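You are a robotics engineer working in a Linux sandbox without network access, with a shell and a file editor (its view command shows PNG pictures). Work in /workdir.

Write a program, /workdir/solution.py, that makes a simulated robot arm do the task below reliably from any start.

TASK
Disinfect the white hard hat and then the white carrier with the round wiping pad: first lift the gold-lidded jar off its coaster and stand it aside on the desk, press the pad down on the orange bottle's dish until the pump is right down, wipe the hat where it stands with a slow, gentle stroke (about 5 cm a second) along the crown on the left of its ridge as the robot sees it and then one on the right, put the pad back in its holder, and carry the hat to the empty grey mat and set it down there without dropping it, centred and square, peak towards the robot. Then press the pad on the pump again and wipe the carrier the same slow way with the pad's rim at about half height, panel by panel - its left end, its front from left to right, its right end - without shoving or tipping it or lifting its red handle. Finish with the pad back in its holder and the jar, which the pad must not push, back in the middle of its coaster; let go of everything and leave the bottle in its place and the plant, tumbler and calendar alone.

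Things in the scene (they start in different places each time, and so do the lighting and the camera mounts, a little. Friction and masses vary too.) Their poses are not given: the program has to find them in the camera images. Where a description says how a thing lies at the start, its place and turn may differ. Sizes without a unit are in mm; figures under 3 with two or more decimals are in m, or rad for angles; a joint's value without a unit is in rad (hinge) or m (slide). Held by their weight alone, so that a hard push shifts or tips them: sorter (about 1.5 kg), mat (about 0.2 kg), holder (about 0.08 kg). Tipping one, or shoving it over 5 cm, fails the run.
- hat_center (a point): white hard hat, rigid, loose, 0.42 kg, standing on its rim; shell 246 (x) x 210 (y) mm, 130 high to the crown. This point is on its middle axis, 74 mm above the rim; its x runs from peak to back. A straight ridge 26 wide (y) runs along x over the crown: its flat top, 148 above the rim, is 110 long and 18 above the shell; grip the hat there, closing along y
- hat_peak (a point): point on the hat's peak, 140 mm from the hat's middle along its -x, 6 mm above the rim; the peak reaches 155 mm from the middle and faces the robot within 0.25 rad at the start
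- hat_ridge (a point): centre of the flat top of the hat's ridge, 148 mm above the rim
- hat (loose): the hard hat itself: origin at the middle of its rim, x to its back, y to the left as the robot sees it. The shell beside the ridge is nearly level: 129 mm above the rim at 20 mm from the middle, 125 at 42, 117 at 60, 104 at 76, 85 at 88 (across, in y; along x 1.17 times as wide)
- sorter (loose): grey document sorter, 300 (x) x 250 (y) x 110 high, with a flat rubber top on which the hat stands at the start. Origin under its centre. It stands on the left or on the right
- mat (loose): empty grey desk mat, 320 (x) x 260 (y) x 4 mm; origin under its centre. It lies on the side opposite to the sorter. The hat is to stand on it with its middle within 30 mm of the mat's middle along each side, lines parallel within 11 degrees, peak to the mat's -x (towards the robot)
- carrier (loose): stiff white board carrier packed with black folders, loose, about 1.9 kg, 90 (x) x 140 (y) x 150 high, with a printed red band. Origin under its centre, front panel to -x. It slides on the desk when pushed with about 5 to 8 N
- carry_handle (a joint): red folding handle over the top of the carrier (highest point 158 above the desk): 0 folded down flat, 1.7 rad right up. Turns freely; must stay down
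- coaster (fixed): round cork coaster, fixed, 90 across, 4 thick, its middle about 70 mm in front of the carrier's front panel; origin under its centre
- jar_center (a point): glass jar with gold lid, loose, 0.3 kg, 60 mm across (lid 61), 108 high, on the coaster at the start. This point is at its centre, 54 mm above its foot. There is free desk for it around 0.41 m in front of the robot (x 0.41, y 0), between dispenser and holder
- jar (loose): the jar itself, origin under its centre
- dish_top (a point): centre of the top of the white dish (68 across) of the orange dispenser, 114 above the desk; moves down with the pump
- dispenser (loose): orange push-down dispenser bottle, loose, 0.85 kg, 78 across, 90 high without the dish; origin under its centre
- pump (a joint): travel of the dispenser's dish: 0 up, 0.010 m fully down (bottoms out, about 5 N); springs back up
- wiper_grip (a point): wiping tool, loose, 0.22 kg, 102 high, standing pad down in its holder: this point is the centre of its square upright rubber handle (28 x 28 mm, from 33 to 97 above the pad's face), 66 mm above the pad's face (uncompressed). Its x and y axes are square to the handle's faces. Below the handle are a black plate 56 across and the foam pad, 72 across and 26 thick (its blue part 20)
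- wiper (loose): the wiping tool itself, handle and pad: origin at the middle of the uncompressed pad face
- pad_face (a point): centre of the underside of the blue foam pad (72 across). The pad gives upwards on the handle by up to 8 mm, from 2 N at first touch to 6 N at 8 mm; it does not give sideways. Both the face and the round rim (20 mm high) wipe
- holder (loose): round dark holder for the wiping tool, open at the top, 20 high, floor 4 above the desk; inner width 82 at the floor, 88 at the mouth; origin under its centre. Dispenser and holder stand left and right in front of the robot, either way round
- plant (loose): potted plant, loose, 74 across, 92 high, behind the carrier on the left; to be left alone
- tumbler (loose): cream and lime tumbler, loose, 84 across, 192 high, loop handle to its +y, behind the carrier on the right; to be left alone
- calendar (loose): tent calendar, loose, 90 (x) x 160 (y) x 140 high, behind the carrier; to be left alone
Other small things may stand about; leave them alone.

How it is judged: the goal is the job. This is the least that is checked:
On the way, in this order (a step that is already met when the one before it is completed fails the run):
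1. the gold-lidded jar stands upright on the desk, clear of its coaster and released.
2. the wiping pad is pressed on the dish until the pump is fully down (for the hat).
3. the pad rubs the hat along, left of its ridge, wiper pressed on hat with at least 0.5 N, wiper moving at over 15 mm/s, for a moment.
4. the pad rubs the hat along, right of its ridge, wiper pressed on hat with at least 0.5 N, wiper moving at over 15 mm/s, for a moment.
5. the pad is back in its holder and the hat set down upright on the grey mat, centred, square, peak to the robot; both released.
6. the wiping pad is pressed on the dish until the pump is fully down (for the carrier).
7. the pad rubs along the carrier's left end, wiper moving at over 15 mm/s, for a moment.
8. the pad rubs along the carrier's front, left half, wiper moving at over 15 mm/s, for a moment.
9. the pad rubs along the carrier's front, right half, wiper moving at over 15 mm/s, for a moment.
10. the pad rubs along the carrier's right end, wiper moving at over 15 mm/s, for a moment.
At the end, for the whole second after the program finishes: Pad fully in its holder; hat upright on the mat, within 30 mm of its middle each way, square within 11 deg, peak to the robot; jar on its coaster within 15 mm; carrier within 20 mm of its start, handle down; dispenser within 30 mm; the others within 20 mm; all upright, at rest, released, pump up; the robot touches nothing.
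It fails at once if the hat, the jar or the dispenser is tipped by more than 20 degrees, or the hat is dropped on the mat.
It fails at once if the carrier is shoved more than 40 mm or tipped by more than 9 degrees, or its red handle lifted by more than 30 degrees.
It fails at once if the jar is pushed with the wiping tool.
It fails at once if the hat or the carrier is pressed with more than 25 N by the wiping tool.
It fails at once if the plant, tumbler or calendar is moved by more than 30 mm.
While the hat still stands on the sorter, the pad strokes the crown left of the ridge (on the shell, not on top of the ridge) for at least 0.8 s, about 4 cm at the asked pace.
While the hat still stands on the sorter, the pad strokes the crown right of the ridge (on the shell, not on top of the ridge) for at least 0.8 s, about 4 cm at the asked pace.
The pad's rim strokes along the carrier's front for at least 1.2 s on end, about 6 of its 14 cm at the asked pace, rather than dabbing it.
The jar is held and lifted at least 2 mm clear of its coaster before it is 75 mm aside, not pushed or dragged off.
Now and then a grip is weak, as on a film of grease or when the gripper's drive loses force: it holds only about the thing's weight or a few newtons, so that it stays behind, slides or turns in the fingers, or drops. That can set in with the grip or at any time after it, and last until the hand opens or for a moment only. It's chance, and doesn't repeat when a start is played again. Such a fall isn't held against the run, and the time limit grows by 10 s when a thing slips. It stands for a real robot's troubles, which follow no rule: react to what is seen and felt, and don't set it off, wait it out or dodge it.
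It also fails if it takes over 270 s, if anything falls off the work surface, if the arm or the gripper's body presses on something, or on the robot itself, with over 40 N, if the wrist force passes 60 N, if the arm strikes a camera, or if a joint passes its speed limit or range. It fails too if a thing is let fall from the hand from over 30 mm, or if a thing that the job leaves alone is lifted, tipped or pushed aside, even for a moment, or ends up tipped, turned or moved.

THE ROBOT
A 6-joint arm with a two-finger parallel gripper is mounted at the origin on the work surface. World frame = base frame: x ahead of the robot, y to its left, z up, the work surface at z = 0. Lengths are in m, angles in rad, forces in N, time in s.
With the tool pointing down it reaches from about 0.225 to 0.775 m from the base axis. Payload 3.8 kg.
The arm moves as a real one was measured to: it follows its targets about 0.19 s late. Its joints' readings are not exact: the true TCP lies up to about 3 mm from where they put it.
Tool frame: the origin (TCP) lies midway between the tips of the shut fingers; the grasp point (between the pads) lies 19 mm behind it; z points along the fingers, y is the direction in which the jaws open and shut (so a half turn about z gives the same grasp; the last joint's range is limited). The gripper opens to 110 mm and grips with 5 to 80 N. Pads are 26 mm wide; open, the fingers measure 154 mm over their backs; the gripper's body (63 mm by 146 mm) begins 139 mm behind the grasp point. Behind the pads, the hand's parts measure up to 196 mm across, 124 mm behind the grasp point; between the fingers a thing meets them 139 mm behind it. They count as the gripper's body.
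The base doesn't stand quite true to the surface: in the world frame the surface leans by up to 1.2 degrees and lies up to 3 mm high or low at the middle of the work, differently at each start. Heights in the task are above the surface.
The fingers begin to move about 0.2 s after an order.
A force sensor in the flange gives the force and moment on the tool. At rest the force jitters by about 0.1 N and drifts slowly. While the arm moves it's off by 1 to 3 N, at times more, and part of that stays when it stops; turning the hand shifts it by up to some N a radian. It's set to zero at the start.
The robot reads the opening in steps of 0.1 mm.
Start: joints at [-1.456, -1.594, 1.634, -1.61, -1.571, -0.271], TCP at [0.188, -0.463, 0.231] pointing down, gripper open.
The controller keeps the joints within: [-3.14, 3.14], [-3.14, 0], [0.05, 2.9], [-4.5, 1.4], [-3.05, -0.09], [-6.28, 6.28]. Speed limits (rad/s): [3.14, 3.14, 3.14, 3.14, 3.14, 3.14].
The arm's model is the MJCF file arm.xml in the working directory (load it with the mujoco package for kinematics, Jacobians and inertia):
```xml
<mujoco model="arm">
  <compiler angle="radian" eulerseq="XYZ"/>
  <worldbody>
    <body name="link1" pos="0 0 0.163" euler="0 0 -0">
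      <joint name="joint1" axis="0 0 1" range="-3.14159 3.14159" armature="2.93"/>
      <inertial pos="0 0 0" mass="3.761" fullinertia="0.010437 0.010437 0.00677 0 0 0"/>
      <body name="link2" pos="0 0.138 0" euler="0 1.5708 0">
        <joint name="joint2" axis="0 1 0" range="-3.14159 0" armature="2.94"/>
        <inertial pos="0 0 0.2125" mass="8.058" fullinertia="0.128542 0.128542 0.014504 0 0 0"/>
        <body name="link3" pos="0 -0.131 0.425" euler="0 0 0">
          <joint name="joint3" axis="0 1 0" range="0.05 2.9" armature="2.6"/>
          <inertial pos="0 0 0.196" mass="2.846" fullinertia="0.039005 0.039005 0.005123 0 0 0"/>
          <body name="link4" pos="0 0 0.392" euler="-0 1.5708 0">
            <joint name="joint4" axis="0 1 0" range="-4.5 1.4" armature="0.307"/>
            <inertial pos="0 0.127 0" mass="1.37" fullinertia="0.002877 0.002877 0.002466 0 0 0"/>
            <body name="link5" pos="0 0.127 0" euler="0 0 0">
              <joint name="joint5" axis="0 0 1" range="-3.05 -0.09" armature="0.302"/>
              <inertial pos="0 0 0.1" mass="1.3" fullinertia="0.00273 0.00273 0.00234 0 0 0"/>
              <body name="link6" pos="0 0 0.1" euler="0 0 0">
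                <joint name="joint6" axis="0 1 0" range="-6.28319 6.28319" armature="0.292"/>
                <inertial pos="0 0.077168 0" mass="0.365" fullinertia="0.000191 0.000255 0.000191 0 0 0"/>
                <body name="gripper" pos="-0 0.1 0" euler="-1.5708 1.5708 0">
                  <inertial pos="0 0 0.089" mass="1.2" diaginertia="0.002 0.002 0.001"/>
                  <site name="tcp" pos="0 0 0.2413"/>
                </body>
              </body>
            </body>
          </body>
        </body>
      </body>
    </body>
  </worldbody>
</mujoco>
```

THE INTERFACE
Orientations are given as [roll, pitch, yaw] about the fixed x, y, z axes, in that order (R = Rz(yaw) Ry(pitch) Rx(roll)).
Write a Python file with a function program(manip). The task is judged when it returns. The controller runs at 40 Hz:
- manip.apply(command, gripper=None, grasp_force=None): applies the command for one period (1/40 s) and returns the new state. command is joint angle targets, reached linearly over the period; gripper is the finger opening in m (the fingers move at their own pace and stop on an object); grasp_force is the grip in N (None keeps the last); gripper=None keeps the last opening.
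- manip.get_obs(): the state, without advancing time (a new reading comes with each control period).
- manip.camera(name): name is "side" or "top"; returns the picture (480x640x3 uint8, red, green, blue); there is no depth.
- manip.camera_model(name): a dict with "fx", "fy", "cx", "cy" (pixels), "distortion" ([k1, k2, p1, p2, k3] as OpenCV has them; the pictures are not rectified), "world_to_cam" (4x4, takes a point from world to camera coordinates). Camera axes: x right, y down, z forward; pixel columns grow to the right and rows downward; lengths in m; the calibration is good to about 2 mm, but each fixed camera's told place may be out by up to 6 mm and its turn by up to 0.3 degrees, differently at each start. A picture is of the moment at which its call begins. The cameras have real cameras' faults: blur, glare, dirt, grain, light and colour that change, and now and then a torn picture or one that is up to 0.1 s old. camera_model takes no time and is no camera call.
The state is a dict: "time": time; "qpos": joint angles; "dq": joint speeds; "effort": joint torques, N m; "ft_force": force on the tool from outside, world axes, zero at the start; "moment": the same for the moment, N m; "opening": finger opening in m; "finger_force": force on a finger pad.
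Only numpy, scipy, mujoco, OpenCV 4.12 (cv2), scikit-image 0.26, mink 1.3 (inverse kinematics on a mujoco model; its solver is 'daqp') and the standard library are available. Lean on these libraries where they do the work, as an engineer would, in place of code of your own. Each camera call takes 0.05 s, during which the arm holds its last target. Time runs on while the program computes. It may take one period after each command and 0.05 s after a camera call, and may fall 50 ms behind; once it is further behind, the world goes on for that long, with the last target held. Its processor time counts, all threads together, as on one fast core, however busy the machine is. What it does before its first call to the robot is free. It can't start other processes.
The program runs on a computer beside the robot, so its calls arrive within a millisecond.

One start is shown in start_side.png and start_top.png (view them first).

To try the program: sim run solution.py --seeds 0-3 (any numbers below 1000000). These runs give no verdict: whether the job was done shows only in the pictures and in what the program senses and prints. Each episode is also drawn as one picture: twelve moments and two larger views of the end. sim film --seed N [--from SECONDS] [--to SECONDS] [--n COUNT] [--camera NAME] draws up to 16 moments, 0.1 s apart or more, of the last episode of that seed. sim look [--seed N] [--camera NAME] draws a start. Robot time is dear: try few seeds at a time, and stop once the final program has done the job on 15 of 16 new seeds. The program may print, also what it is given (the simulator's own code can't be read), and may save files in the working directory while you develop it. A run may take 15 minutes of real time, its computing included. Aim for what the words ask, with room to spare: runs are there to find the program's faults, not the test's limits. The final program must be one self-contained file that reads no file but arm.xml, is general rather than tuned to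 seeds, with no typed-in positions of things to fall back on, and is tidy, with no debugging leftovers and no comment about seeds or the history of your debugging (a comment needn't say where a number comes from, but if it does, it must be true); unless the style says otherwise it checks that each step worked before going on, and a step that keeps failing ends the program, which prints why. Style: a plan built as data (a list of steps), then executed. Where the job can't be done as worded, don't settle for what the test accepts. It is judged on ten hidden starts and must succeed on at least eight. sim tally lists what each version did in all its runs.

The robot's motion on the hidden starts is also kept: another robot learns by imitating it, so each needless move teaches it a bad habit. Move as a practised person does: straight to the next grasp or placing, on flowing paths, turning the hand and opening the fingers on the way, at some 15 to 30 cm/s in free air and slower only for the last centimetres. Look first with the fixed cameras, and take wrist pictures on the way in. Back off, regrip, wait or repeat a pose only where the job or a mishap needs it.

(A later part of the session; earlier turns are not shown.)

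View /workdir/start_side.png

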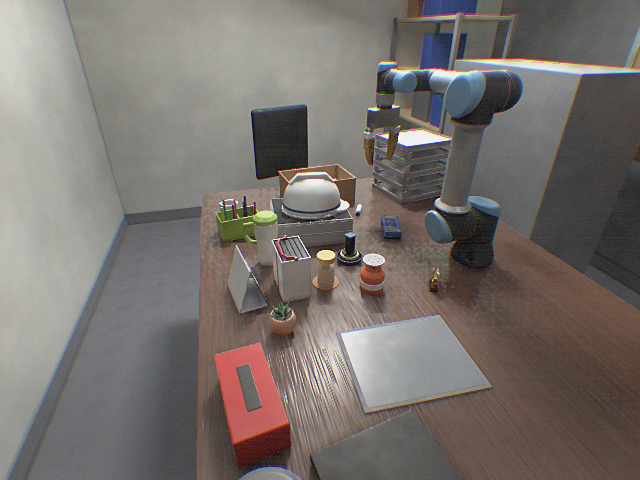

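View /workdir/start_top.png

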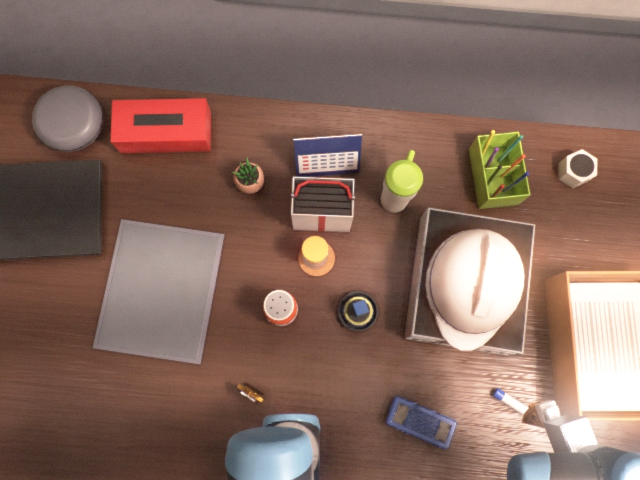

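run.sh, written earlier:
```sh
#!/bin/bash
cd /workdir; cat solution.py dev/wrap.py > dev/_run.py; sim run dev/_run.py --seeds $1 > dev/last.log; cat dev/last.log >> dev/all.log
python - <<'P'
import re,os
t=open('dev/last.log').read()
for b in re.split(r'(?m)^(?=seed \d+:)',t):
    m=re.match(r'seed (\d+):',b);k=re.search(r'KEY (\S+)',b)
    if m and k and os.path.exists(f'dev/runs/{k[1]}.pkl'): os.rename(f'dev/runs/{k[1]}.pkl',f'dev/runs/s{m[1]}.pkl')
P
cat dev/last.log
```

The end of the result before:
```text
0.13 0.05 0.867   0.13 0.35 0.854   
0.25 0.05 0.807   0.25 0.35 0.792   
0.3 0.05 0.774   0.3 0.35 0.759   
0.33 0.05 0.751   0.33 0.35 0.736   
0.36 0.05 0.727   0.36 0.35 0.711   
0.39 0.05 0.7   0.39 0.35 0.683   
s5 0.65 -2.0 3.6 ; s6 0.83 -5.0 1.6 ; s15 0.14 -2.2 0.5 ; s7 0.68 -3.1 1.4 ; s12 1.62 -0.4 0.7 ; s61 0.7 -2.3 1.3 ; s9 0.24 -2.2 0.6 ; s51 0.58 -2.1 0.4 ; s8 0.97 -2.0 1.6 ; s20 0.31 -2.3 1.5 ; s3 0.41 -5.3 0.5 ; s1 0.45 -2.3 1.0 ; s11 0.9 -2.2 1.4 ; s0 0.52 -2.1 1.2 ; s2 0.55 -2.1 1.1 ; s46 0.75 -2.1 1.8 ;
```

```bash
cd /workdir; PYTHONPATH=dev python - <<'E'
from ed import *
e=Ed()
e.rep('''def timed_path(''','''def furthest_x(y, z):
    """How far ahead the TCP reaches, pointing down, with the elbow still bent by 0.4 rad."""
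    radius_squared = (np.sqrt(.80 ** 2 - (z + .178) ** 2) + .1) ** 2 + .134 ** 2
    return np.sqrt(radius_squared - y ** 2)


def timed_path(''')
e.rep('''        self.state = manip.get_obs()
''','''        self.limits = [mink.ConfigurationLimit(self.model),
                       mink.VelocityLimit(self.model, {f"joint{k}": 2.7 for k in range(1, 7)})]
        self.state = manip.get_obs()
''')
e.rep('''[self.task], 1., "daqp", 1e-6)
            self.joints.integrate_inplace(change, 1.)''','''[self.task], DT / 2, "daqp", 1e-6, limits=self.limits)
            self.joints.integrate_inplace(rates, DT / 2)''')
e.rep("change = mink","rates = mink")
e.rep('''        waypoints, k = [line[0]], 0
''','''        line[:, 0] = np.minimum(line[:, 0], furthest_x(line[:, 1], line[:, 2]))
        waypoints, k = [line[0]], 0
''')
e.between("        x = fan(.045, WIPE * DT)","        self.touch(hat","""        x = fan(.065, WIPE * DT)
        lane = np.c_[x, np.full_like(x, side * (PAD + .024))]
        rim = lane[:, None] + ring(PAD, 0, None).points
        crown = self.scene.base["hat"] + SHELL(np.hypot(rim[..., 0] / 1.17, rim[..., 1]).min(axis=1))
        lane = hat[:2] + lane @ turn(hat[2]).T
        reach = furthest_x(lane[:, 1], self.level(hat, crown.max() + .010)[0])
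        far = max(x[lane[:, 0] < reach].max(initial=0), 0).clip(max=.045)
        stretch = np.flatnonzero((x <= far) & (x >= far - .09))[::side]
        lane, crown = lane[stretch], crown[stretch]
""")
e.rep("far = max(x[lane[:, 0] < reach].max(initial=0), 0).clip(max=.045)","far = min(x[lane[:, 0] < reach].max(initial=0), .045)")
e.rep('''        self.touch(hat[:2] + turn(hat[2]) @ lane[0], self.scene.base["hat"] + crown[0] - .002,
                   arm.target[3], 1.8)''','''        self.touch(lane[0], crown[0] - .002, arm.target[3], 1.8)''')
e.rep("if rubbed < 1.3:","if rubbed < .75 * len(lane) * DT:")
e.save()
E
cd dev; python - <<'E'
from tv import *
r=[]
for s in range(96):
    sc=S.Scene(S.View(Fake(load(s)),3));r.append((round(np.hypot(*sc.pose('hat')[:2]),3),s,sc.pose('hat').round(2)))
print(sorted(r,key=lambda x:-x[0])[:6])
E
```

```text
[(np.float64(0.684), 52, array([ 0.56, -0.39, -0.21])), (np.float64(0.681), 43, array([ 0.56,  0.39, -0.04])), (np.float64(0.681), 50, array([0.57, 0.38, 0.03])), (np.float64(0.68), 53, array([ 0.55, -0.4 ,  0.15])), (np.float64(0.679), 74, array([ 0.54, -0.41,  0.1 ])), (np.float64(0.675), 15, array([ 0.56,  0.38, -0.1 ]))]
```

```bash
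cd /workdir; dev/run.sh 43,52,61,100-104 | sed -E 's/ \| (c |offset|0\.066)[^|]*//g; s/ +\|/ |/g'; python - <<'E'
import pickle,numpy as np
for s in(43,52):
    L=pickle.load(open(f'dev/runs/s{s}.pkl','rb'))['log'];print(min(l['qpos'][2] for l in L),max(abs(l['dq']).max() for l in L))
E
```

```text
seed 43: ran (76.06 s, 0.63 s of it while the program computed)
 {'wrist_N': 17.01, 'joint_speed': 0.49}
    0.0 park| offset [ 0.  -3.3] 3.14 | t -0.2 ±5.2 g 0.4
    7.5 pump hat| offset [-0.7 -3.2] 4.19 | t -2.9 ±9.4 g 18.0
    15.5 hat left | t -0.8 ±7.5 g 0.7 | rubbed 1.77 press 3.2 drag 0.9
    20.3 hat right | t -0.4 ±5.1 g 0.7 | rubbed 1.67 press 3.7 drag 1.3
    24.1 stow | t 0.7 ±3.8 g 1.5
    28.0 carry | t 1.7 ±8.6 g 0.3| t -0.2 ±5.4 g 0.6
    38.0 pump carrier| t -0.0 ±4.0 g 18.4
    46.1 left end| contact -1.3 | rub 1.82/1.83 in -0.1
    52.1 front| contact -4.8 | rub 2.62/2.62 in -0.5
    57.7 right end| contact 1.6 | rub 1.82/1.83 in -0.0
    62.0 stow | t 0.7 ±3.8 g 1.5
    65.3 jar back | t 0.9 ±4.2 g 0.4
    Done.
    END hat 5,-1 1.8deg | jar -1,1 | wipe -1,-0 | hold 0,1 | carr 0,-0 -0.0deg | disp 0,-0 | plan 0,0 | tumb 0,-0 | cale 0,0 | sort 0,-0
seed 52: ran (76.18 s, 0.75 s of it while the program computed)
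 {'wrist_N': 16.5, 'joint_speed': 0.47}
    0.0 park| offset [-0.   3.9] 3.14 | t 0.4 ±5.7 g 0.3
    7.7 pump hat| offset [-3.1  3.9] 1.81 | t 1.3 ±7.8 g 18.4
    15.2 hat left | t -0.5 ±4.9 g 0.7 | rubbed 1.77 press 3.1 drag 0.8
    20.4 hat right | t -2.7 ±5.6 g 0.3 | rubbed 1.70 press 3.9 drag 1.3
    24.5 stow | t 0.3 ±3.8 g 1.4
    27.9 carry | t 0.1 ±8.9 g 0.6| t -0.6 ±6.6 g 1.1
    37.3 pump carrier| t -0.8 ±4.0 g 18.0
    45.9 left end| contact 0.2 | rub 1.82/1.83 in 0.2
    51.7 front| contact -3.4 | rub 2.62/2.62 in -0.2
    57.2 right end| contact 0.3 | rub 1.82/1.83 in 0.2
    61.6 stow | t 0.3 ±3.8 g 2.2
    65.1 jar back | t 0.5 ±4.3 g 0.3
    Done.
    END hat -2,-1 -0.1deg | jar -1,-1 | wipe -0,-0 | hold -0,-0 | carr 0,0 0.0deg | disp 0,0 | plan -0,0 | tumb 0,-0 | cale 0,0 | sort 0,0
seed 61: ran (85.01 s, 0.71 s of it while the program computed)
 {'wrist_N': 15.53, 'joint_speed': 0.54}
    0.0 park| offset [-0.   0.9] 3.14 | t -1.4 ±6.5 g 0.7
    7.9 pump hat| offset [-4.2  0.9] 4.62
      !! MISHAP 14.33 [ 0.445 -0.098  0.168  4.624] the grip on the wiper went weak.| t 0.3 ±4.3 g 18.0
    25.0 hat left | t -0.5 ±5.3 g 0.3 | rubbed 1.77 press 2.9 drag 1.2
    29.1 hat right | t -1.0 ±6.1 g 0.3 | rubbed 1.70 press 3.7 drag 1.5
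    33.0 stow | t 1.7 ±6.7 g 1.1
    36.7 carry | t -3.9 ±8.9 g 1.0| t -2.2 ±7.4 g 0.4
    46.4 pump carrier| t -0.2 ±4.0 g 18.3
    54.0 left end| contact 0.3 | rub 1.17/1.18 in 0.2 | rub 1.15/1.15 in 0.0
    60.1 front| contact -2.6 | rub 2.62/2.62 in 0.7
    65.5 right end
    No room at half height beside the carrier's right end: wiping it higher up. | 0.116 [-0.044  0.044] [0.086 0.033] 1 4.61 | contact 0.3 | rub 1.82/1.83 in 0.9
    70.7 stow | t 0.7 ±3.8 g 2.6
    74.1 jar back| t 1.1 ±4.0 g 0.4
    Done.
    END hat 3,-1 -1.8deg | jar -0,-0 | wipe -1,-0 | hold 1,1 | carr 0,0 -0.0deg | disp 0,-0 | plan 0,-0 m0.50 | tumb 0,0 | cale 0,0 | sort 0,-0
seed 100: ran (74.19 s, 0.74 s of it while the program computed)
 {'wrist_N': 18.46, 'joint_speed': 0.45}
    0.0 park| offset [-0.   6.3] 3.14 | t 1.7 ±5.5 g 0.4
    7.2 pump hat| offset [4.9 6.4] 2.14 | t -1.1 ±8.7 g 18.3
    15.0 hat left | t -0.2 ±8.1 g 0.4 | rubbed 1.75 press 2.8 drag 0.8
    19.7 hat right | t -2.5 ±5.0 g 0.7 | rubbed 1.70 press 4.3 drag 1.2
    23.6 stow | t 0.3 ±3.8 g 3.0
    27.6 carry | t 0.2 ±8.6 g 0.7| t -0.2 ±5.0 g 0.7
    37.5 pump carrier| t 0.5 ±4.1 g 18.7
    45.3 left end| contact 0.5 | rub 1.50/1.50 in 0.3
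    51.0 front| contact 1.8 | rub 2.62/2.62 in -0.4
    56.0 right end| contact -0.0 | rub 1.50/1.50 in 0.2
    60.0 stow | t 0.6 ±3.8 g 1.4
    63.5 jar back| t 0.4 ±4.3 g 0.4
    Done.
    END hat 2,-1 2.1deg | jar -0,-0 | wipe 3,-1 | hold -0,1 | carr 0,0 0.0deg | disp -0,0 | plan 0,-0 | tumb -0,-0 | cale -0,0 | sort 0,-0
seed 101: ran (74.93 s, 0.62 s of it while the program computed)
 {'wrist_N': 17.49, 'joint_speed': 0.49}
    0.0 park| offset [ 0.  -0.3] 3.14 | t -2.5 ±5.3 g 0.4
    7.4 pump hat| offset [-3.1 -0.3] 4.64 | t 0.1 ±8.9 g 18.2
    15.3 hat left | t 2.8 ±7.1 g 0.7 | rubbed 1.77 press 3.6 drag 1.2
    19.5 hat right | t -0.0 ±5.9 g 0.7 | rubbed 1.70 press 3.5 drag 1.4
    23.4 stow | t 1.3 ±3.8 g 1.5
    27.6 carry | t -3.4 ±8.6 g 0.7| t -0.5 ±5.1 g 0.6
    38.0 pump carrier| t -0.2 ±4.2 g 19.0
    45.9 left end| contact -1.0 | rub 1.82/1.83 in 0.3
    51.9 front| contact -5.1 | rub 2.62/2.62 in -0.1
    57.6 right end| contact 1.6 | rub 0.70/0.70 in 0.2
    60.5 stow | t 1.5 ±3.8 g 1.1
    64.3 jar back| t 1.6 ±4.3 g 0.4
    Done.
    END hat 1,-2 -1.1deg | jar -0,1 | wipe -2,0 | hold -1,-1 | carr -0,-0 0.0deg | disp 0,0 | plan -0,-0 | tumb -0,-0 | cale 0,0 | sort 0,-0
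seed 102: ran (75.33 s, 0.66 s of it while the program computed)
 {'wrist_N': 17.68, 'joint_speed': 0.45}
    0.0 park| offset [ 0.  -5.7] 3.14 | t -0.3 ±4.6 g 0.2
    7.2 pump hat| offset [-5.6 -5.6] 4.45 | t -3.2 ±8.1 g 18.3
    15.1 hat left | t 1.2 ±5.1 g 0.7 | rubbed 1.70 press 3.3 drag 0.9
    20.3 hat right | t -2.5 ±4.2 g 0.3 | rubbed 1.67 press 3.8 drag 1.3
    24.2 stow | t 0.4 ±3.8 g 1.4
    27.3 carry | t -1.4 ±9.1 g 0.7| t -0.4 ±7.2 g 0.9
    36.5 pump carrier| t -0.6 ±4.0 g 18.4
    45.1 left end| contact -0.8 | rub 1.82/1.83 in 0.5
    51.4 front| contact -0.1 | rub 2.62/2.62 in -0.0
    56.6 right end| contact 0.2 | rub 1.82/1.83 in 0.4
    61.0 stow | t 0.3 ±3.8 g 2.2
    64.6 jar back| t 0.8 ±4.3 g 0.4
    Done.
    END hat 8,-12 -8.0deg m0.49 | jar -1,1 | wipe -1,2 | hold -1,0 | carr 0,0 -0.0deg | disp -0,-0 | plan -0,-0 | tumb 0,-0 | cale -0,0 | sort -0,0
seed 103: ran (76.93 s, 0.62 s of it while the program computed)
 {'wrist_N': 17.57, 'joint_speed': 0.52}
    0.0 park| offset [  0.  -11.7] 3.14 | t -0.6 ±4.7 g 0.4
    7.4 pump hat| offset [ -2.5 -11.7] 4.44 | t -0.7 ±8.1 g 18.3
    15.1 hat left | t -0.6 ±4.5 g 0.4 | rubbed 1.70 press 3.0 drag 1.0
    20.3 hat right | t -1.0 ±5.3 g 0.4 | rubbed 1.70 press 4.0 drag 1.6
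    24.1 stow | t 0.3 ±3.8 g 2.6
    27.7 carry | t -3.6 ±8.9 g 0.7| t -0.3 ±6.8 g 0.9
    37.4 pump carrier
      !! MISHAP 41.38 [ 0.467 -0.099  0.063  4.712] the grip on the wiper went weak.| t -1.0 ±3.9 g 18.0
    47.7 left end| contact -0.8 | rub 1.82/1.83 in 0.3
    53.2 front| contact -4.2 | rub 2.62/2.62 in -0.2
    58.7 right end| contact 1.4 | rub 1.82/1.83 in 0.3
    63.0 stow | t 0.7 ±3.8 g 3.4
    66.2 jar back| t 0.9 ±4.2 g 0.4
    Done.
    END hat -1,1 -1.4deg | jar 0,1 | wipe -1,2 | hold -1,1 | carr -0,-0 0.0deg | disp 0,0 | plan 0,0 | tumb 0,0 | cale -0,-0 | sort 0,0
seed 104: ran (74.19 s, 0.64 s of it while the program computed)
 {'wrist_N': 16.24, 'joint_speed': 0.57}
    0.0 park| offset [ 0.  -3.3] 3.14 | t 2.1 ±5.4 g 0.3
    7.1 pump hat| offset [ 6.7 -3.3] 4.71 | t 1.0 ±8.7 g 17.9
    14.9 hat left | t 2.1 ±7.2 g 0.7 | rubbed 1.75 press 3.3 drag 0.9
    19.4 hat right | t -3.2 ±5.1 g 0.3 | rubbed 1.67 press 4.6 drag 1.6
    23.4 stow | t 0.7 ±3.8 g 1.8
    27.2 carry | t 1.0 ±8.6 g 1.0| t -0.5 ±5.9 g 0.7
    37.2 pump carrier| t 0.2 ±3.9 g 18.3
    45.2 left end| contact -1.9 | rub 1.82/1.83 in 0.2
    50.8 front| contact -0.3 | rub 2.62/2.62 in -0.3
    56.0 right end| contact 0.3 | rub 1.45/1.45 in 0.3
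    60.0 stow | t 0.3 ±3.8 g 1.8
    63.6 jar back| t 0.5 ±4.3 g 0.4
    Done.
    END hat 2,3 3.3deg | jar -0,1 | wipe 1,2 | hold -0,0 | carr 0,0 0.0deg | disp 0,0 | plan 0,0 | tumb -0,0 | cale 0,0 | sort 0,0
8 run

0.459252 1.5368210174690626
0.421332 1.4855495547978976
```

```bash
cd /workdir; PYTHONPATH=dev python - <<'E'
from ed import *
e=Ed()
e.between('    def stow_wiper','    def pump','''    def stow_wiper(self):
        """Leaves it with the jaws along y, as the next grip needs them."""
        xy, yaw, slid = self.scene.pose("holder")[:2], self.unwound(0), self.held.slid
        self.destination = xy, HOLDER_FLOOR, yaw
        self.touch(xy, HOLDER_FLOOR, yaw, 3.5, comply=True)
        if self.held.slid > slid + .005:
            self.destination = None
            raise Mishap("the pad did not go down into its holder")
        self.leave(HOLDER_FLOOR)

''')
e.between('        if held.name == "wiper":\n            xy, base','        self.leave(base)\n\n    def recover','''        if held.name != "wiper":
            xy, base, yaw = min([(held.taken[:2], held.base, held.taken[3]), self.destination],
                                key=lambda place: np.linalg.norm(place[0] - here))
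        else:
            xy, base, yaw = self.destination or (self.scene.resting_spot(here), 0., arm.target[3])
        self.follow(self.arch(xy, base + grip.slide + .006 - held.slid, yaw), end_speed=grip.landing)
        self.feel_down(3., self.level(xy, base - held.slid - .035)[0], grip.landing, comply=True)
''')
e.rep('''        self.touch(lane[0], crown[0] - .002, arm.target[3], 1.8)
        if held.slid > .010:''','''        slid = held.slid
        self.touch(lane[0], crown[0] - .002, arm.target[3], 1.8)
        if held.slid > slid + .010:''')
e.rep('''"wiper", Job.stow_wiper),
    Step("carry''','''"wiper", Job.stow_wiper,
         done=lambda scene: scene.stands_on("wiper", "holder")),
    Step("carry''')
e.rep('''"wiper", Job.stow_wiper),
    Step("put the jar''','''"wiper", Job.stow_wiper,
         done=lambda scene: scene.stands_on("wiper", "holder")),
    Step("put the jar''')
e.rep("TRIES = 6","TRIES = 7")
e.rep('''                self.dropped = True
''','''                self.dropped = True
''')
e.save()
import pickle,numpy as np,cv2
for s in(43,52,61,100,101,102,103,104,15,20,46,51,0,1,2):
    L=pickle.load(open(f'dev/runs/s{s}.pkl','rb'))['log'];g=lambda k:np.array([l[k] for l in L]);M=g('moment');F=g('ft_force')[:,2];p=g('p')[:,:3]
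    v=np.linalg.norm(np.gradient(p,axis=0),axis=1)*40
    I=[i for i in range(45,len(L)) if v[i]>.07 and np.linalg.norm(p[i]-p[i-14])>.02]
    print(s,'jolt %.2f abs %.2f Fz %.1f'%(max(np.linalg.norm(M[i-1:i+1].mean(0)-np.median(M[i-39:i+1],0)) for i in I),max(np.linalg.norm(M[i-1:i+1].mean(0)) for i in I),max(F[i-1:i+1].mean() for i in I)))
d=pickle.load(open('dev/runs/s102.pkl','rb'))
cv2.imwrite('dev/z.png',cv2.resize(d['pics'][-1][2][130:420,100:580,::-1],None,fx=2,fy=2,interpolation=cv2.INTER_CUBIC))
E
grep -v "# DEV" solution.py | sed -n '1,60p;255,2000p'
```

View /workdir/dev/z.png

```text
"""Disinfect a hard hat and a carrier with a wiping pad.

The top camera finds things by their outlines. Touch does the rest: the first two grips measure
the camera's offset, every touch refines the desk's lean, and the wrist moment (far steadier than
the wrist force while the arm moves) gives the sideways force on the pad. The job is the list
PLAN at the end. Poses are (x, y, z, yaw) of the TCP with the hand pointing down; at yaw 0 the
jaws close along y. Units are m, rad, N and s.
"""
import itertools
from collections import deque, namedtuple
from dataclasses import dataclass

import cv2
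import mink
import mujoco
import numpy as np
from scipy.interpolate import PchipInterpolator
from scipy.optimize import least_squares

DT = .025
FAST, WIPE, CREEP = .26, .05, .016      # speeds: free air, stroking, feeling for contact
ACCEL = .7
LEAD = .08                              # targets run this far ahead, to cancel part of the arm's lag
SCALE = np.array([1, 1, 1, .15])        # one radian of turning counts as 15 cm of path
FLANGE = .2413                          # from the force sensor to the TCP
HEADROOM = .028                         # kept above whatever is passed over
TRIES = 7

PAD = .036                              # the pad's radius
SORTER_TOP, MAT_TOP, COASTER_TOP, HOLDER_FLOOR = .110, .004, .004, .004
DISH_TOP, PRESS = .114, .018            # a full press is the pump's travel and the pad's
CARRIER_HALF = np.array([.045, .070])
HALF_HEIGHT = .066                      # of the pad's face, with its rim half way up the carrier
FREE_DESK = np.array([.41, 0])
SHELL = PchipInterpolator([0, .020, .042, .060, .076, .088, .105],     # hat height against y
                          [.130, .129, .125, .117, .104, .085, 0])


class Failure(Exception):
    """The job cannot go on."""


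class Mishap(Exception):
    """A step did not work and may be tried again."""


class Slip(Mishap):
    """A mishap of the grip alone: everything else is still where it was thought to be."""


def turn(yaw):
    c, s = np.cos(yaw), np.sin(yaw)
    return np.array([[c, -s], [s, c]])


def unit(yaw):
    return np.array([np.cos(yaw), np.sin(yaw)])


def nearest(angle, to, period):

def timed_path(waypoints, start_speed, speed, end_speed):
    """One pose per period along the waypoints, with rounded corners and limited acceleration."""
    corners = [waypoints[0] * SCALE]
    for p in waypoints[1:]:
        if np.linalg.norm(p * SCALE - corners[-1]) > 1e-4:
            corners.append(p * SCALE)
    if len(corners) == 1:
        return []
    pieces, u = [corners[0]], np.linspace(0, 1, 15)[:, None]
    for a, b, c in zip(corners, corners[1:], corners[2:]):
        before, after = (b + (p - b) * min(.48, .045 / np.linalg.norm(p - b)) for p in (a, c))
        pieces.append((1 - u) ** 2 * before + 2 * u * (1 - u) * b + u ** 2 * after)
    curve = np.vstack(pieces + [corners[-1]])
    length = np.r_[0, np.cumsum(np.linalg.norm(np.diff(curve, axis=0), axis=1))]
    s, ds = np.linspace(0, length[-1], int(length[-1] / .002) + 5, retstep=True)
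    curve = np.column_stack([np.interp(s, length, c) for c in curve.T])
    bend = np.linalg.norm(np.gradient(np.gradient(curve, ds, axis=0), ds, axis=0), axis=1)
    v2 = np.minimum(speed ** 2, 1.5 * ACCEL / (bend + 1e-9))
    v2[0], v2[-1] = start_speed ** 2, end_speed ** 2
    v = np.sqrt((v2 + 2 * ACCEL * abs(s - s[:, None])).min(axis=1))
    t = np.r_[0, np.cumsum(2 * ds / (v[1:] + v[:-1]))]
    ticks = np.linspace(0, t[-1], int(np.ceil(t[-1] / DT)) + 1)[1:]
    return PchipInterpolator(t, curve)(ticks) / SCALE


class Arm:
    """Cartesian control and recent readings. watch() runs after every period."""

    def __init__(self, manip, watch):
        self.manip, self.watch = manip, watch
        self.model = mujoco.MjModel.from_xml_path("arm.xml")
        self.data = mujoco.MjData(self.model)
        self.task = mink.FrameTask("tcp", "site", position_cost=1., orientation_cost=1.)
        self.limits = [mink.ConfigurationLimit(self.model),
                       mink.VelocityLimit(self.model, {f"joint{k}": 2.7 for k in range(1, 7)})]
        self.state = manip.get_obs()
        self.recent = deque([self.state], maxlen=40)
        self.joints = mink.Configuration(self.model, self.state["qpos"])
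        self.pose = self.target = self.measure(0)
        self.velocity = np.zeros(4)
        self.jaws, self.squeeze = self.state["opening"], None

    def measure(self, near_yaw):
        self.data.qpos[:] = self.state["qpos"]
        mujoco.mj_kinematics(self.model, self.data)
        site = self.data.site("tcp")
        yaw = np.arctan2(site.xmat[3], site.xmat[0])
        return np.r_[site.xpos, nearest(yaw, near_yaw, 2 * np.pi)]

    def last(self, key, n):
        return np.array([state[key] for state in list(self.recent)[-n:]])

    def upward(self, n):
        return self.last("ft_force", n)[:, 2].mean()

    def moment(self, n):
        return self.last("moment", n).mean(axis=0)

    def step(self, target):
        self.velocity = (target - self.target) / DT
        self.target = target
        ahead = target + LEAD * np.clip(self.velocity, -FAST / SCALE, FAST / SCALE)
        self.task.set_target(mink.SE3.from_rotation_and_translation(
            mink.SO3.from_rpy_radians(np.pi, 0, ahead[3]), ahead[:3]))
        for _ in range(2):
            rates = mink.solve_ik(self.joints, [self.task], DT / 2, "daqp", 1e-6, limits=self.limits)
            self.joints.integrate_inplace(rates, DT / 2)
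        self.state = self.manip.apply(self.joints.q, self.jaws, self.squeeze)
        self.recent.append(self.state)
        self.pose = self.measure(target[3])
        self.watch()

    def nudge(self, xy=(0, 0), z=0.):
        self.step(self.target + np.r_[xy, z, 0])

    def hold(self, seconds):
        for _ in range(round(seconds / DT)):
            self.step(self.target)

    def settle(self, within):
        for _ in range(30):
            if np.linalg.norm((self.pose - self.target)[:3]) < within:
                return
            self.step(self.target)

    def brake(self):
        """Comes to a smooth stop."""
        velocity = self.velocity
        periods = int(np.linalg.norm(velocity * SCALE) / (2 * ACCEL * DT)) + 1
        for share in np.arange(periods)[::-1] / periods:
            self.step(self.target + share * velocity * DT)

    def stop_at(self, pose):
        """Stops at once, by taking back the part of the motion that the arm has not yet made."""
        try:
            self.step(pose)
        finally:
            self.velocity = np.zeros(4)


# ----------------------------------------------------------------------------------- scene

class Estimate:
    """Kalman estimate of a few constants from measurements of their weighted sums."""

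    def __init__(self, spread, noise):
        self.value = np.zeros(len(spread))
        self.covariance, self.noise = np.diag(spread) ** 2, noise

    def doubt(self, weights):
        return np.sqrt(weights @ self.covariance @ weights + self.noise ** 2)

    def learn(self, weights, surprise):
        gain = self.covariance @ weights / self.doubt(weights) ** 2
        self.value += gain * surprise
        self.covariance -= np.outer(gain, weights @ self.covariance)


def desk_terms(xy):
    """Weights that turn the desk's height, lean in x and lean in y into its height at a place."""
    return np.array([1, xy[0] - .5, xy[1]])


# The room things take, as rounded boxes: half size in x and y, rounding radius, height.
BULK = {
    "jar": [(0, 0, .031, .108)],
    "coaster": [(0, 0, .045, COASTER_TOP)],
    "wiper": [(0, 0, PAD, .033), (0, 0, .020, .102)],
    "holder": [(0, 0, .047, .020)],
    "dispenser": [(0, 0, .039, DISH_TOP)],
    "carrier": [(*CARRIER_HALF, 0, .158)],
    "mat": [(.16, .13, 0, MAT_TOP)],
    "sorter": [(.15, .125, 0, SORTER_TOP)],
    "hat": [(.085, 0, .070, .020), (.018, 0, .105, .085), (.015, 0, .088, .117),
            (.040, 0, .050, .148)],
    "plant": [(0, 0, .041, .092)],
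    "tumbler": [(.008, 0, .043, .192)],     # longer in x, where the fingers outreach the pad
    "calendar": [(.045, .080, .003, .140)],
}
SUPPORTS = {"mat": MAT_TOP, "sorter": SORTER_TOP, "coaster": COASTER_TOP, "holder": HOLDER_FLOOR}


class Scene:
    """Where things are, in the robot's frame."""

    def __init__(self, view):
        self.eye = view.eye
        self.seen = survey(view)        # as the camera has them
        self.placed = {}                # as the hand left them, less the camera's offset
        self.base = {"jar": COASTER_TOP, "wiper": HOLDER_FLOOR, "hat": SORTER_TOP}
        self.camera_offset = Estimate([.005, .005], .001)
        self.forget_desk()

    def forget_desk(self):
        self.desk = Estimate([.003, .011, .011], .0015)

    def corrected(self, seen):
        height = desk_terms(seen) @ self.desk.value
        parallax = (self.eye[:2] - seen[:2]) * height / (self.eye[2] - .1)
        return seen + np.r_[parallax + self.camera_offset.value, 0]

    def pose(self, name):
        if name in self.placed:
            return self.placed[name] + np.r_[self.camera_offset.value, 0]
        pose = self.corrected(self.seen[name])
        if name == "hat":               # seen at the brim, handled at the crown
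            pose[:2] -= .12 * self.desk.value[1:]
        return pose

    def place(self, name, xy, yaw, base):
        self.placed[name], self.base[name] = np.r_[xy - self.camera_offset.value, yaw], base

    def stands_on(self, name, support):
        """Whether a thing stands in the middle of a support (and the hat square on it)."""
        off = self.pose(name) - self.pose(support)
        if name == "hat" and abs(nearest(off[2], 0, 2 * np.pi)) > .08:
            return False
        return np.hypot(*off[:2]) < (.015 if name == "hat" else .007)

    def gaps(self, points, ignore):
        """For each piece of bulk: its top, and its distance from the points."""
        for name in set(BULK) - set(ignore):
            pose = self.pose(name)
            local = abs((points - pose[:2]) @ turn(pose[2]))
            for hx, hy, radius, top in BULK[name]:
                outside = np.maximum(local - [hx, hy], 0)
                yield top + self.base.get(name, 0), np.linalg.norm(outside, axis=-1) - radius

    def room(self, points, z, ignore):
        """Distance from the points to the nearest thing that reaches above z."""
        return np.min([np.ones(points.shape[:-1])]
                      + [gap for top, gap in self.gaps(points, ignore) if top > z], axis=0)

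    def skyline(self, points, radius, ignore):
        """Height of the tallest thing within the radius of each point."""
        return np.max([top * (gap < radius) for top, gap in self.gaps(points, ignore)], axis=0)

    def parking_flaw(self, spots):
        """How far spots fall short of being off the coaster, out of the pad's lane, and free."""
        carrier = self.pose("carrier")
        ahead = (carrier[:2] - spots) @ unit(carrier[2]) - CARRIER_HALF[0]
        aside = np.linalg.norm(spots - self.pose("coaster")[:2], axis=-1)
        return (np.maximum(.100 - aside, 0) + np.maximum(2 * PAD + .070 - ahead, 0)
                + np.maximum(.080 - self.room(spots, .01, ["jar"]), 0) / 3)

    def parking_spot(self):
        spots = FREE_DESK + np.mgrid[-.09:.041:.005, -.06:.061:.005].reshape(2, -1).T
        cost = np.linalg.norm(spots - FREE_DESK, axis=1) + 9 * self.parking_flaw(spots)
        return spots[cost.argmin()]

    def jar_parked(self):
        return self.parking_flaw(self.pose("jar")[:2]) < self.parking_flaw(self.parking_spot()) + .01

    def resting_spot(self, near):
        """Bare desk close by, where the wiper can stand to be gripped anew."""
        spots = FREE_DESK + np.mgrid[-.11:.16:.01, -.2:.201:.01].reshape(2, -1).T
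        crowding = (np.maximum(.060 - self.room(spots, 0, ["wiper"]), 0)
                    + np.maximum(.080 - self.room(spots, .04, ["wiper"]), 0))
        return spots[np.argmin(np.linalg.norm(spots - near, axis=1) + 20 * crowding)]

    def update(self, view, name):
        """Looks for a thing round where it was lost or left, and for those it may have pushed.
        Says whether it was found standing upright."""
        for other, yaws in (("carrier", fan(.12, .06)), ("holder", 0), ("dispenser", 0)):
            old = self.seen[other]
            seen, match = view.find(other, around(old, .03), np.atleast_1d(old[2] + yaws))
            if match > .55:
                self.seen[other] = seen
        yaws = {"jar": (0,), "wiper": fan(.78, .26), "hat": fan(.8, .1)}[name]
        area = around(self.pose(name), .13)
        least = best = .45 if name == "hat" else .6
        for level in (0., SORTER_TOP):
            seen, match = view.find(name, area, yaws, level,
                                    lambda points: self.room(points, level + .025, [name]) < .025)
            xy = self.corrected(seen)[:2]
            base = max((top for other, top in SUPPORTS.items()
                        if self.room(xy, 0, set(BULK) - {other}) <= 0), default=0.)
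            if match > best and abs(base - level) < .01:
                best, self.seen[name], self.base[name] = match, seen, base
                self.placed.pop(name, None)
        return best > least


# ------------------------------------------------------------------------------------ hand

# Width between the pads, opening to come and go with, grip force, height of the fingertips above
# the thing's foot, how far it can slide down before it drops, the radius it needs when carried,
# and the fastest it may meet a surface.
Grip = namedtuple("Grip", "width opening squeeze depth slide radius landing")
GRIPS = {
    "jar": Grip(.061, .096, 25, .086, .022, .045, .022),
    "wiper": Grip(.028, .060, 35, .062, .040, .050, .042),
    "hat": Grip(.026, .056, 40, .131, .017, .135, .022),
}


@dataclass
class Held:
    name: str
    taken: np.ndarray       # the hand's pose when it closed
    base: float             # height above the desk of what the thing stood on
    offset: float           # of the thing's axis, along the hand's x
    yaw: float              # the thing's yaw in the hand's frame
    opening: float
    unfelt_slide: float     # how much lower it might hang than is known
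    slid: float = 0.        # how much lower it is known to hang
    secure: bool = True


class Hand:
    """Moving among the things, and taking, carrying and leaving them."""

    def __init__(self, manip):
        self.manip = manip
        self.arm = Arm(manip, self.watch)
        self.lookout = self.arm.pose    # the arm hides nothing from here
        self.scene = None
        self.held = None
        self.destination = None         # (xy, base, yaw) of the put under way
        self.regrip = None              # where to grip again a thing that stayed behind
        self.dropped = False            # only the camera can tell where the thing is
        self.free_force = 0.            # upward force before the latest touch
< truncated lines 344-575 >
...ide
        if self.above_pickup(held, grip.slide + .05):
            self.follow([np.r_[held.taken[:2], arm.target[2], held.taken[3]]])
            self.feel_down(3., held.taken[2] + .001, grip.landing, held.taken[2])
            self.open_fingers(held.name)
            self.regrip = held.taken
            return
        if held.name != "wiper":
            xy, base, yaw = min([(held.taken[:2], held.base, held.taken[3]), self.destination],
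                                key=lambda place: np.linalg.norm(place[0] - here))
        else:
            xy, base, yaw = self.destination or (self.scene.resting_spot(here), 0., arm.target[3])
        self.follow(self.arch(xy, base + grip.slide + .006 - held.slid, yaw), end_speed=grip.landing)
        self.feel_down(3., self.level(xy, base - held.slid - .035)[0], grip.landing, comply=True)
        self.leave(base)

    def recover(self, name, look):
        """Frees the hand of the thing and, if need be, gets out of the camera's way to find it."""
        arm = self.arm
        if self.held:
            self.held.secure = False
        arm.brake()
        if self.held:
            self.set_down_with_care()
        else:
            self.open_fingers(name)
        if look:
            self.regrip = None
            self.follow(self.arch(self.lookout[:2], self.lookout[2], self.unwound(arm.target[3])))
            arm.settle(.002)
            found = any(self.scene.update(View(self.manip, 3), name) for _ in range(2))
            if self.dropped and not found:
                raise Failure(f"the {name} is nowhere to be seen standing upright")
            self.dropped = False


# ------------------------------------------------------------------------------------- job

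# The carrier's panels: outward direction, distance from its middle, half the stroke's length, and
# the least share of the stroke worth making. Strokes run anticlockwise as seen from above.
Panel = namedtuple("Panel", "facing distance half least")
PANELS = {
    "left end": Panel(np.pi / 2, CARRIER_HALF[1], .044, .25),
    "front": Panel(np.pi, CARRIER_HALF[0], .064, .65),
    "right end": Panel(3 * np.pi / 2, CARRIER_HALF[1], .044, .25),
}


class Job(Hand):
    """The steps of the plan."""

    def __init__(self, manip):
        super().__init__(manip)
        self.wall = None                # middle and outward direction of the panel being wiped
        self.beside = None              # the panel that the pad has just left

    def look(self):
        self.scene = Scene(View(self.manip, 3))

    def park_jar(self):
        spot = self.scene.parking_spot()
        self.put(spot, 0., self.jar_yaw(spot))

    def return_jar(self):
        spot = self.scene.pose("coaster")[:2]
        self.put(spot, COASTER_TOP, self.jar_yaw(spot))

    def shelve_hat(self):
        mat = self.scene.pose("mat")
        self.put(mat[:2], MAT_TOP, nearest(mat[2] - self.held.yaw, self.arm.target[3], 2 * np.pi))

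    def stow_wiper(self):
        """Leaves it with the jaws along y, as the next grip needs them."""
        xy, yaw, slid = self.scene.pose("holder")[:2], self.unwound(0), self.held.slid
        self.destination = xy, HOLDER_FLOOR, yaw
        self.touch(xy, HOLDER_FLOOR, yaw, 3.5, comply=True)
        if self.held.slid > slid + .005:
            self.destination = None
            raise Mishap("the pad did not go down into its holder")
        self.leave(HOLDER_FLOOR)

    def pump(self):
        """Presses until pad and pump have both bottomed out, which takes 6 N."""
        held = self.held
        first, end = self.touch(self.scene.pose("dispenser")[:2], DISH_TOP, self.arm.target[3], 9.,
                                give=PRESS + .010)
        self.arm.hold(.2)
        if first - end < PRESS / 2:
            raise Mishap("the pump did not go right down")
        if first - end > PRESS + .003:
            held.slid -= first - end - PRESS - .001
        if held.slid > .010:
            raise Slip("the wiper has slid down in the fingers")

    def wipe_hat(self, side):
        """Strokes the crown with the pad half compressed: away from the robot on the left
        (side 1), back towards it on the right (side -1). Drag shows that the pad is rubbing."""
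        arm, held, hat = self.arm, self.held, self.scene.pose("hat")
        x = fan(.065, WIPE * DT)
        lane = np.c_[x, np.full_like(x, side * (PAD + .024))]
        rim = lane[:, None] + ring(PAD, 0, None).points
        crown = self.scene.base["hat"] + SHELL(np.hypot(rim[..., 0] / 1.17, rim[..., 1]).min(axis=1))
        lane = hat[:2] + lane @ turn(hat[2]).T
        reach = furthest_x(lane[:, 1], self.level(hat, crown.max() + .010)[0])
        far = min(x[lane[:, 0] < reach].max(initial=0), .045)
        stretch = np.flatnonzero((x <= far) & (x >= far - .09))[::side]
        lane, crown = lane[stretch], crown[stretch]
        slid = held.slid
        self.touch(lane[0], crown[0] - .002, arm.target[3], 1.8)
        if held.slid > slid + .010:
            raise Mishap("the pad came down too high on the hat")
        zero = np.median(arm.last("moment", 20), axis=0)
        along, rubbed = side * unit(hat[2]), 0.
        for tick, rise in enumerate(np.diff(crown)):
            drag = -self.sideways(zero, GRIPS["wiper"].depth, 2) @ along
            press = arm.upward(4) - self.free_force
            rubbed += DT * (drag > .3)
            yielding = np.clip(.005 * (press - 3.5), -.008, .02)
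            arm.nudge(along * WIPE * DT * min(1, (tick + 1) / 4), rise + yielding * DT)
        arm.brake()
        if rubbed < .75 * len(lane) * DT:
            raise Slip("the pad did not rub along the hat")

    def free_stroke(self, panel, middle, along):
        """The pad's height, the longest stretch of the panel that the neighbours leave free, and
        the room along it. The pad goes above half height only if there is no other way."""
        s = fan(panel.half, .002)
        for height in (HALF_HEIGHT, .098, .116, .120):
            line = middle + s[:, None] * along
            room = self.scene.room(line, height - .005, ["carrier", "wiper"]) - PAD
            for margin, share in ((.012, .3), (.006, .15), (.003, .1), (.001, 0)):
                ends = np.flatnonzero(np.diff(np.r_[0, room > margin, 0])).reshape(-1, 2)
                first, last = max(ends, key=np.ptp, default=(0, 0))
                if last - first > (panel.least + share) * len(s):
                    return height, s[first:last], room[first:last]
        raise Failure("there is no room for the pad beside the carrier")

    def way_round(self, panel, xy, height, yaw):
        """Waypoints round the corner from the previous panel, or None if that is not free."""
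        if self.beside is None:
            return None
        carrier, (here, now) = self.scene.pose("carrier"), self.foot()
        angles = carrier[2] + np.linspace(self.beside.facing, panel.facing, 4)
        corner = carrier[:2] + self.beside.distance * unit(angles[0]) + panel.distance * unit(angles[-1])
        for standoff in (.012, .007):
            way = np.vstack([here, corner + (PAD + standoff) * unit(angles).T, xy])
            if (xy - way[-2]) @ unit(angles[-1] + np.pi / 2) < .012:
                way = np.delete(way, -2, axis=0)
            if (way[1] - here) @ unit(angles[0] + np.pi / 2) < .012:
                way = np.delete(way, 1, axis=0)
            dense = np.vstack([np.linspace(p, q, 6) for p, q in zip(way, way[1:])])
            room = self.scene.room(dense, min(now, height) - .005, ["carrier", "wiper"]) - PAD
            if room.min() > max(min(.007, room[0], room[-1]) - .001, 0):
                u = np.cumsum(np.linalg.norm(np.diff(way, axis=0), axis=1))
                start = self.arm.target[3]
                return [self.pose_for(p, now + k * (height - now), start + k * (yaw - start))
                        for p, k in zip(way[1:], u / u[-1])]
        return None

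    def come_down_beside(self, xy, out, height, yaw, speed):
        """Passes the carrier's top edge well wide of it, then closes in and lowers with care."""
        self.follow(self.arch(xy + .016 * out, .142, yaw) + [self.pose_for(xy, .128, yaw)],
                    end_speed=speed)
        lowest = self.level(xy, height)[0]
        if self.feel_down(4., lowest + .003, speed, lowest)[1] is not None:
            raise Mishap("the pad met something on its way down")

    def feel_for(self, middle, out):
        """Creeps up to a panel, and corrects the pad's offset in the hand by where it is met.
        Returns the wrist moment from before the touch."""
        arm = self.arm
        arm.hold(.2)
        zero = arm.moment(3)
        while self.sideways(zero, GRIPS["wiper"].depth) @ out < .5:
            arm.nudge(-.011 * DT * out)
            if (middle - self.foot()[0]) @ out > .014:
                raise Slip("did not feel the carrier")
        arm.stop_at(arm.target + np.r_[((arm.pose - arm.target)[:2] @ out - .0001) * out, 0, 0])
        self.held.offset += .4 * ((middle - self.foot()[0]) @ out) * (out @ unit(arm.target[3]))
        return zero

    def rub(self, out, along, goal, zero):
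        """Slides along a panel as far as the goal, or until something is in the way, pressing far
        less than would move the carrier. Returns the longest unbroken time in touch."""
        arm, start = self.arm, self.arm.target
        distance = (goal - self.foot()[0]) @ along
        forward, ticks = np.sign(distance) * along, int(abs(distance) / (WIPE * DT)) + 3
        drift, run, longest = 0., 0., 0.
        for tick in range(ticks):
            force = self.sideways(zero, GRIPS["wiper"].depth)
            if tick > 8 and force @ forward < -2:
                arm.stop_at(arm.pose)
                break
            excess = np.clip(force @ out - 1.5, -1.5, 2.5)
            drift += .002 * excess * DT
            speed = WIPE * min(1, (tick + 1) / 4, (ticks - tick) / 4)
            arm.nudge((speed * forward + (.0015 * excess + drift) * out) * DT)
            run = run + DT if force @ out > .25 else 0
            longest = max(longest, run)
            if (start - arm.target)[:2] @ out > .005:
                raise Slip("the pad gives way beside the carrier")
        return longest

    def wipe_panel(self, name):
        arm, panel, carrier = self.arm, PANELS[name], self.scene.pose("carrier")
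        out, along = unit(carrier[2] + panel.facing), unit(carrier[2] + panel.facing + np.pi / 2)
        middle = carrier[:2] + (panel.distance + PAD) * out
        height, s, room = self.free_stroke(panel, middle, along)
        if height > HALF_HEIGHT:
            print(f"No room at half height beside the carrier's {name}: wiping it higher up.")
        first, goals = 0, s[[-1]]
        if room[0] < min(.011, room[-1] - .002):        # too tight to start at: slide in and out
            first, goals = -1, s[[0, -1]]
        standoff = np.clip(room[first] / 2, .003, .007)
        start = middle + s[first] * along + standoff * out
        yaw = self.unwound(carrier[2] + panel.facing)   # the fingers' backs face along the panel
        way, self.beside = self.way_round(panel, start, height, yaw), None
        if way:
            self.follow(way, speed=.22)
        else:
            self.come_down_beside(start, out, height, yaw, .12 if room[first] > .02 else .06)
        self.wall = middle, out
        zero = self.feel_for(middle, out)
        longest = max([self.rub(out, along, middle + goal * along, zero) for goal in goals])
        if longest < min(1.6, .6 * np.ptp(s) / WIPE):
            raise Slip("the pad lost touch with the carrier")
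        away = np.clip(room[-1] / 2, .002, .007) * out
        self.follow([arm.target + np.r_[away, 0, 0]], speed=.04, end_speed=.03)
        self.wall, self.beside = None, panel

    def recover(self, name, look):
        """Draws back from the carrier before anything else."""
        self.beside, wall, self.wall = None, self.wall, None
        if wall and self.held:
            self.held.secure = False
            self.arm.brake()
            middle, out = wall
            away = max((middle - self.foot()[0]) @ out + .003, .003) * out
            self.follow([self.arm.target + np.r_[away, 0, 0]], speed=.04)
        super().recover(name, look)

    def withdraw(self):
        self.follow([self.arm.target + [0, 0, .08, 0]])
        self.arm.settle(.001)


# What the step is for, the thing it needs in the hand, its action and arguments, and how to tell
# that a recovery has already left the thing where the step was to put it.
Step = namedtuple("Step", "what holding action args done", defaults=[(), lambda scene: False])
PLAN = [
    Step("find everything", None, Job.look),
    Step("stand the jar aside", "jar", Job.park_jar, done=Scene.jar_parked),
    Step("wet the pad for the hat", "wiper", Job.pump),
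    Step("wipe the hat left of its ridge", "wiper", Job.wipe_hat, (1,)),
    Step("wipe the hat right of its ridge", "wiper", Job.wipe_hat, (-1,)),
    Step("put the pad in its holder", "wiper", Job.stow_wiper,
         done=lambda scene: scene.stands_on("wiper", "holder")),
    Step("carry the hat to the mat", "hat", Job.shelve_hat,
         done=lambda scene: scene.stands_on("hat", "mat")),
    Step("wet the pad for the carrier", "wiper", Job.pump),
    Step("wipe the carrier's left end", "wiper", Job.wipe_panel, ("left end",)),
    Step("wipe the carrier's front", "wiper", Job.wipe_panel, ("front",)),
    Step("wipe the carrier's right end", "wiper", Job.wipe_panel, ("right end",)),
    Step("put the pad back in its holder", "wiper", Job.stow_wiper,
         done=lambda scene: scene.stands_on("wiper", "holder")),
    Step("put the jar back on its coaster", "jar", Job.return_jar,
         done=lambda scene: scene.stands_on("jar", "coaster")),
    Step("lift the hand clear", None, Job.withdraw),
]


def execute(job, step):
    """Does one step, first taking the thing it needs. After a mishap it recovers and tries again,
    with a new look at the desk unless it was a mere slip."""
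    look = False
    for attempt in range(TRIES):
        try:
            if attempt and step.holding:
                job.recover(step.holding, look or attempt > 2)
                look = False
                if step.done(job.scene):
                    return
            if step.holding and not job.held:
                job.take(step.holding)
            return step.action(job, *step.args)
        except Mishap as mishap:
            print(f"Trying to {step.what}: {mishap}.")
            look |= not isinstance(mishap, Slip)
    raise Failure(f"it went wrong {TRIES} times")


def program(manip):
    job = Job(manip)
    for step in PLAN:
        try:
            execute(job, step)
        except Failure as failure:
            print(f"Stopped, could not {step.what}: {failure}.")
            return
    print("Done.")
Traceback (most recent call last):
  File "<stdin>", line 39, in <module>
ModuleNotFoundError: No module named 'cv2'
```

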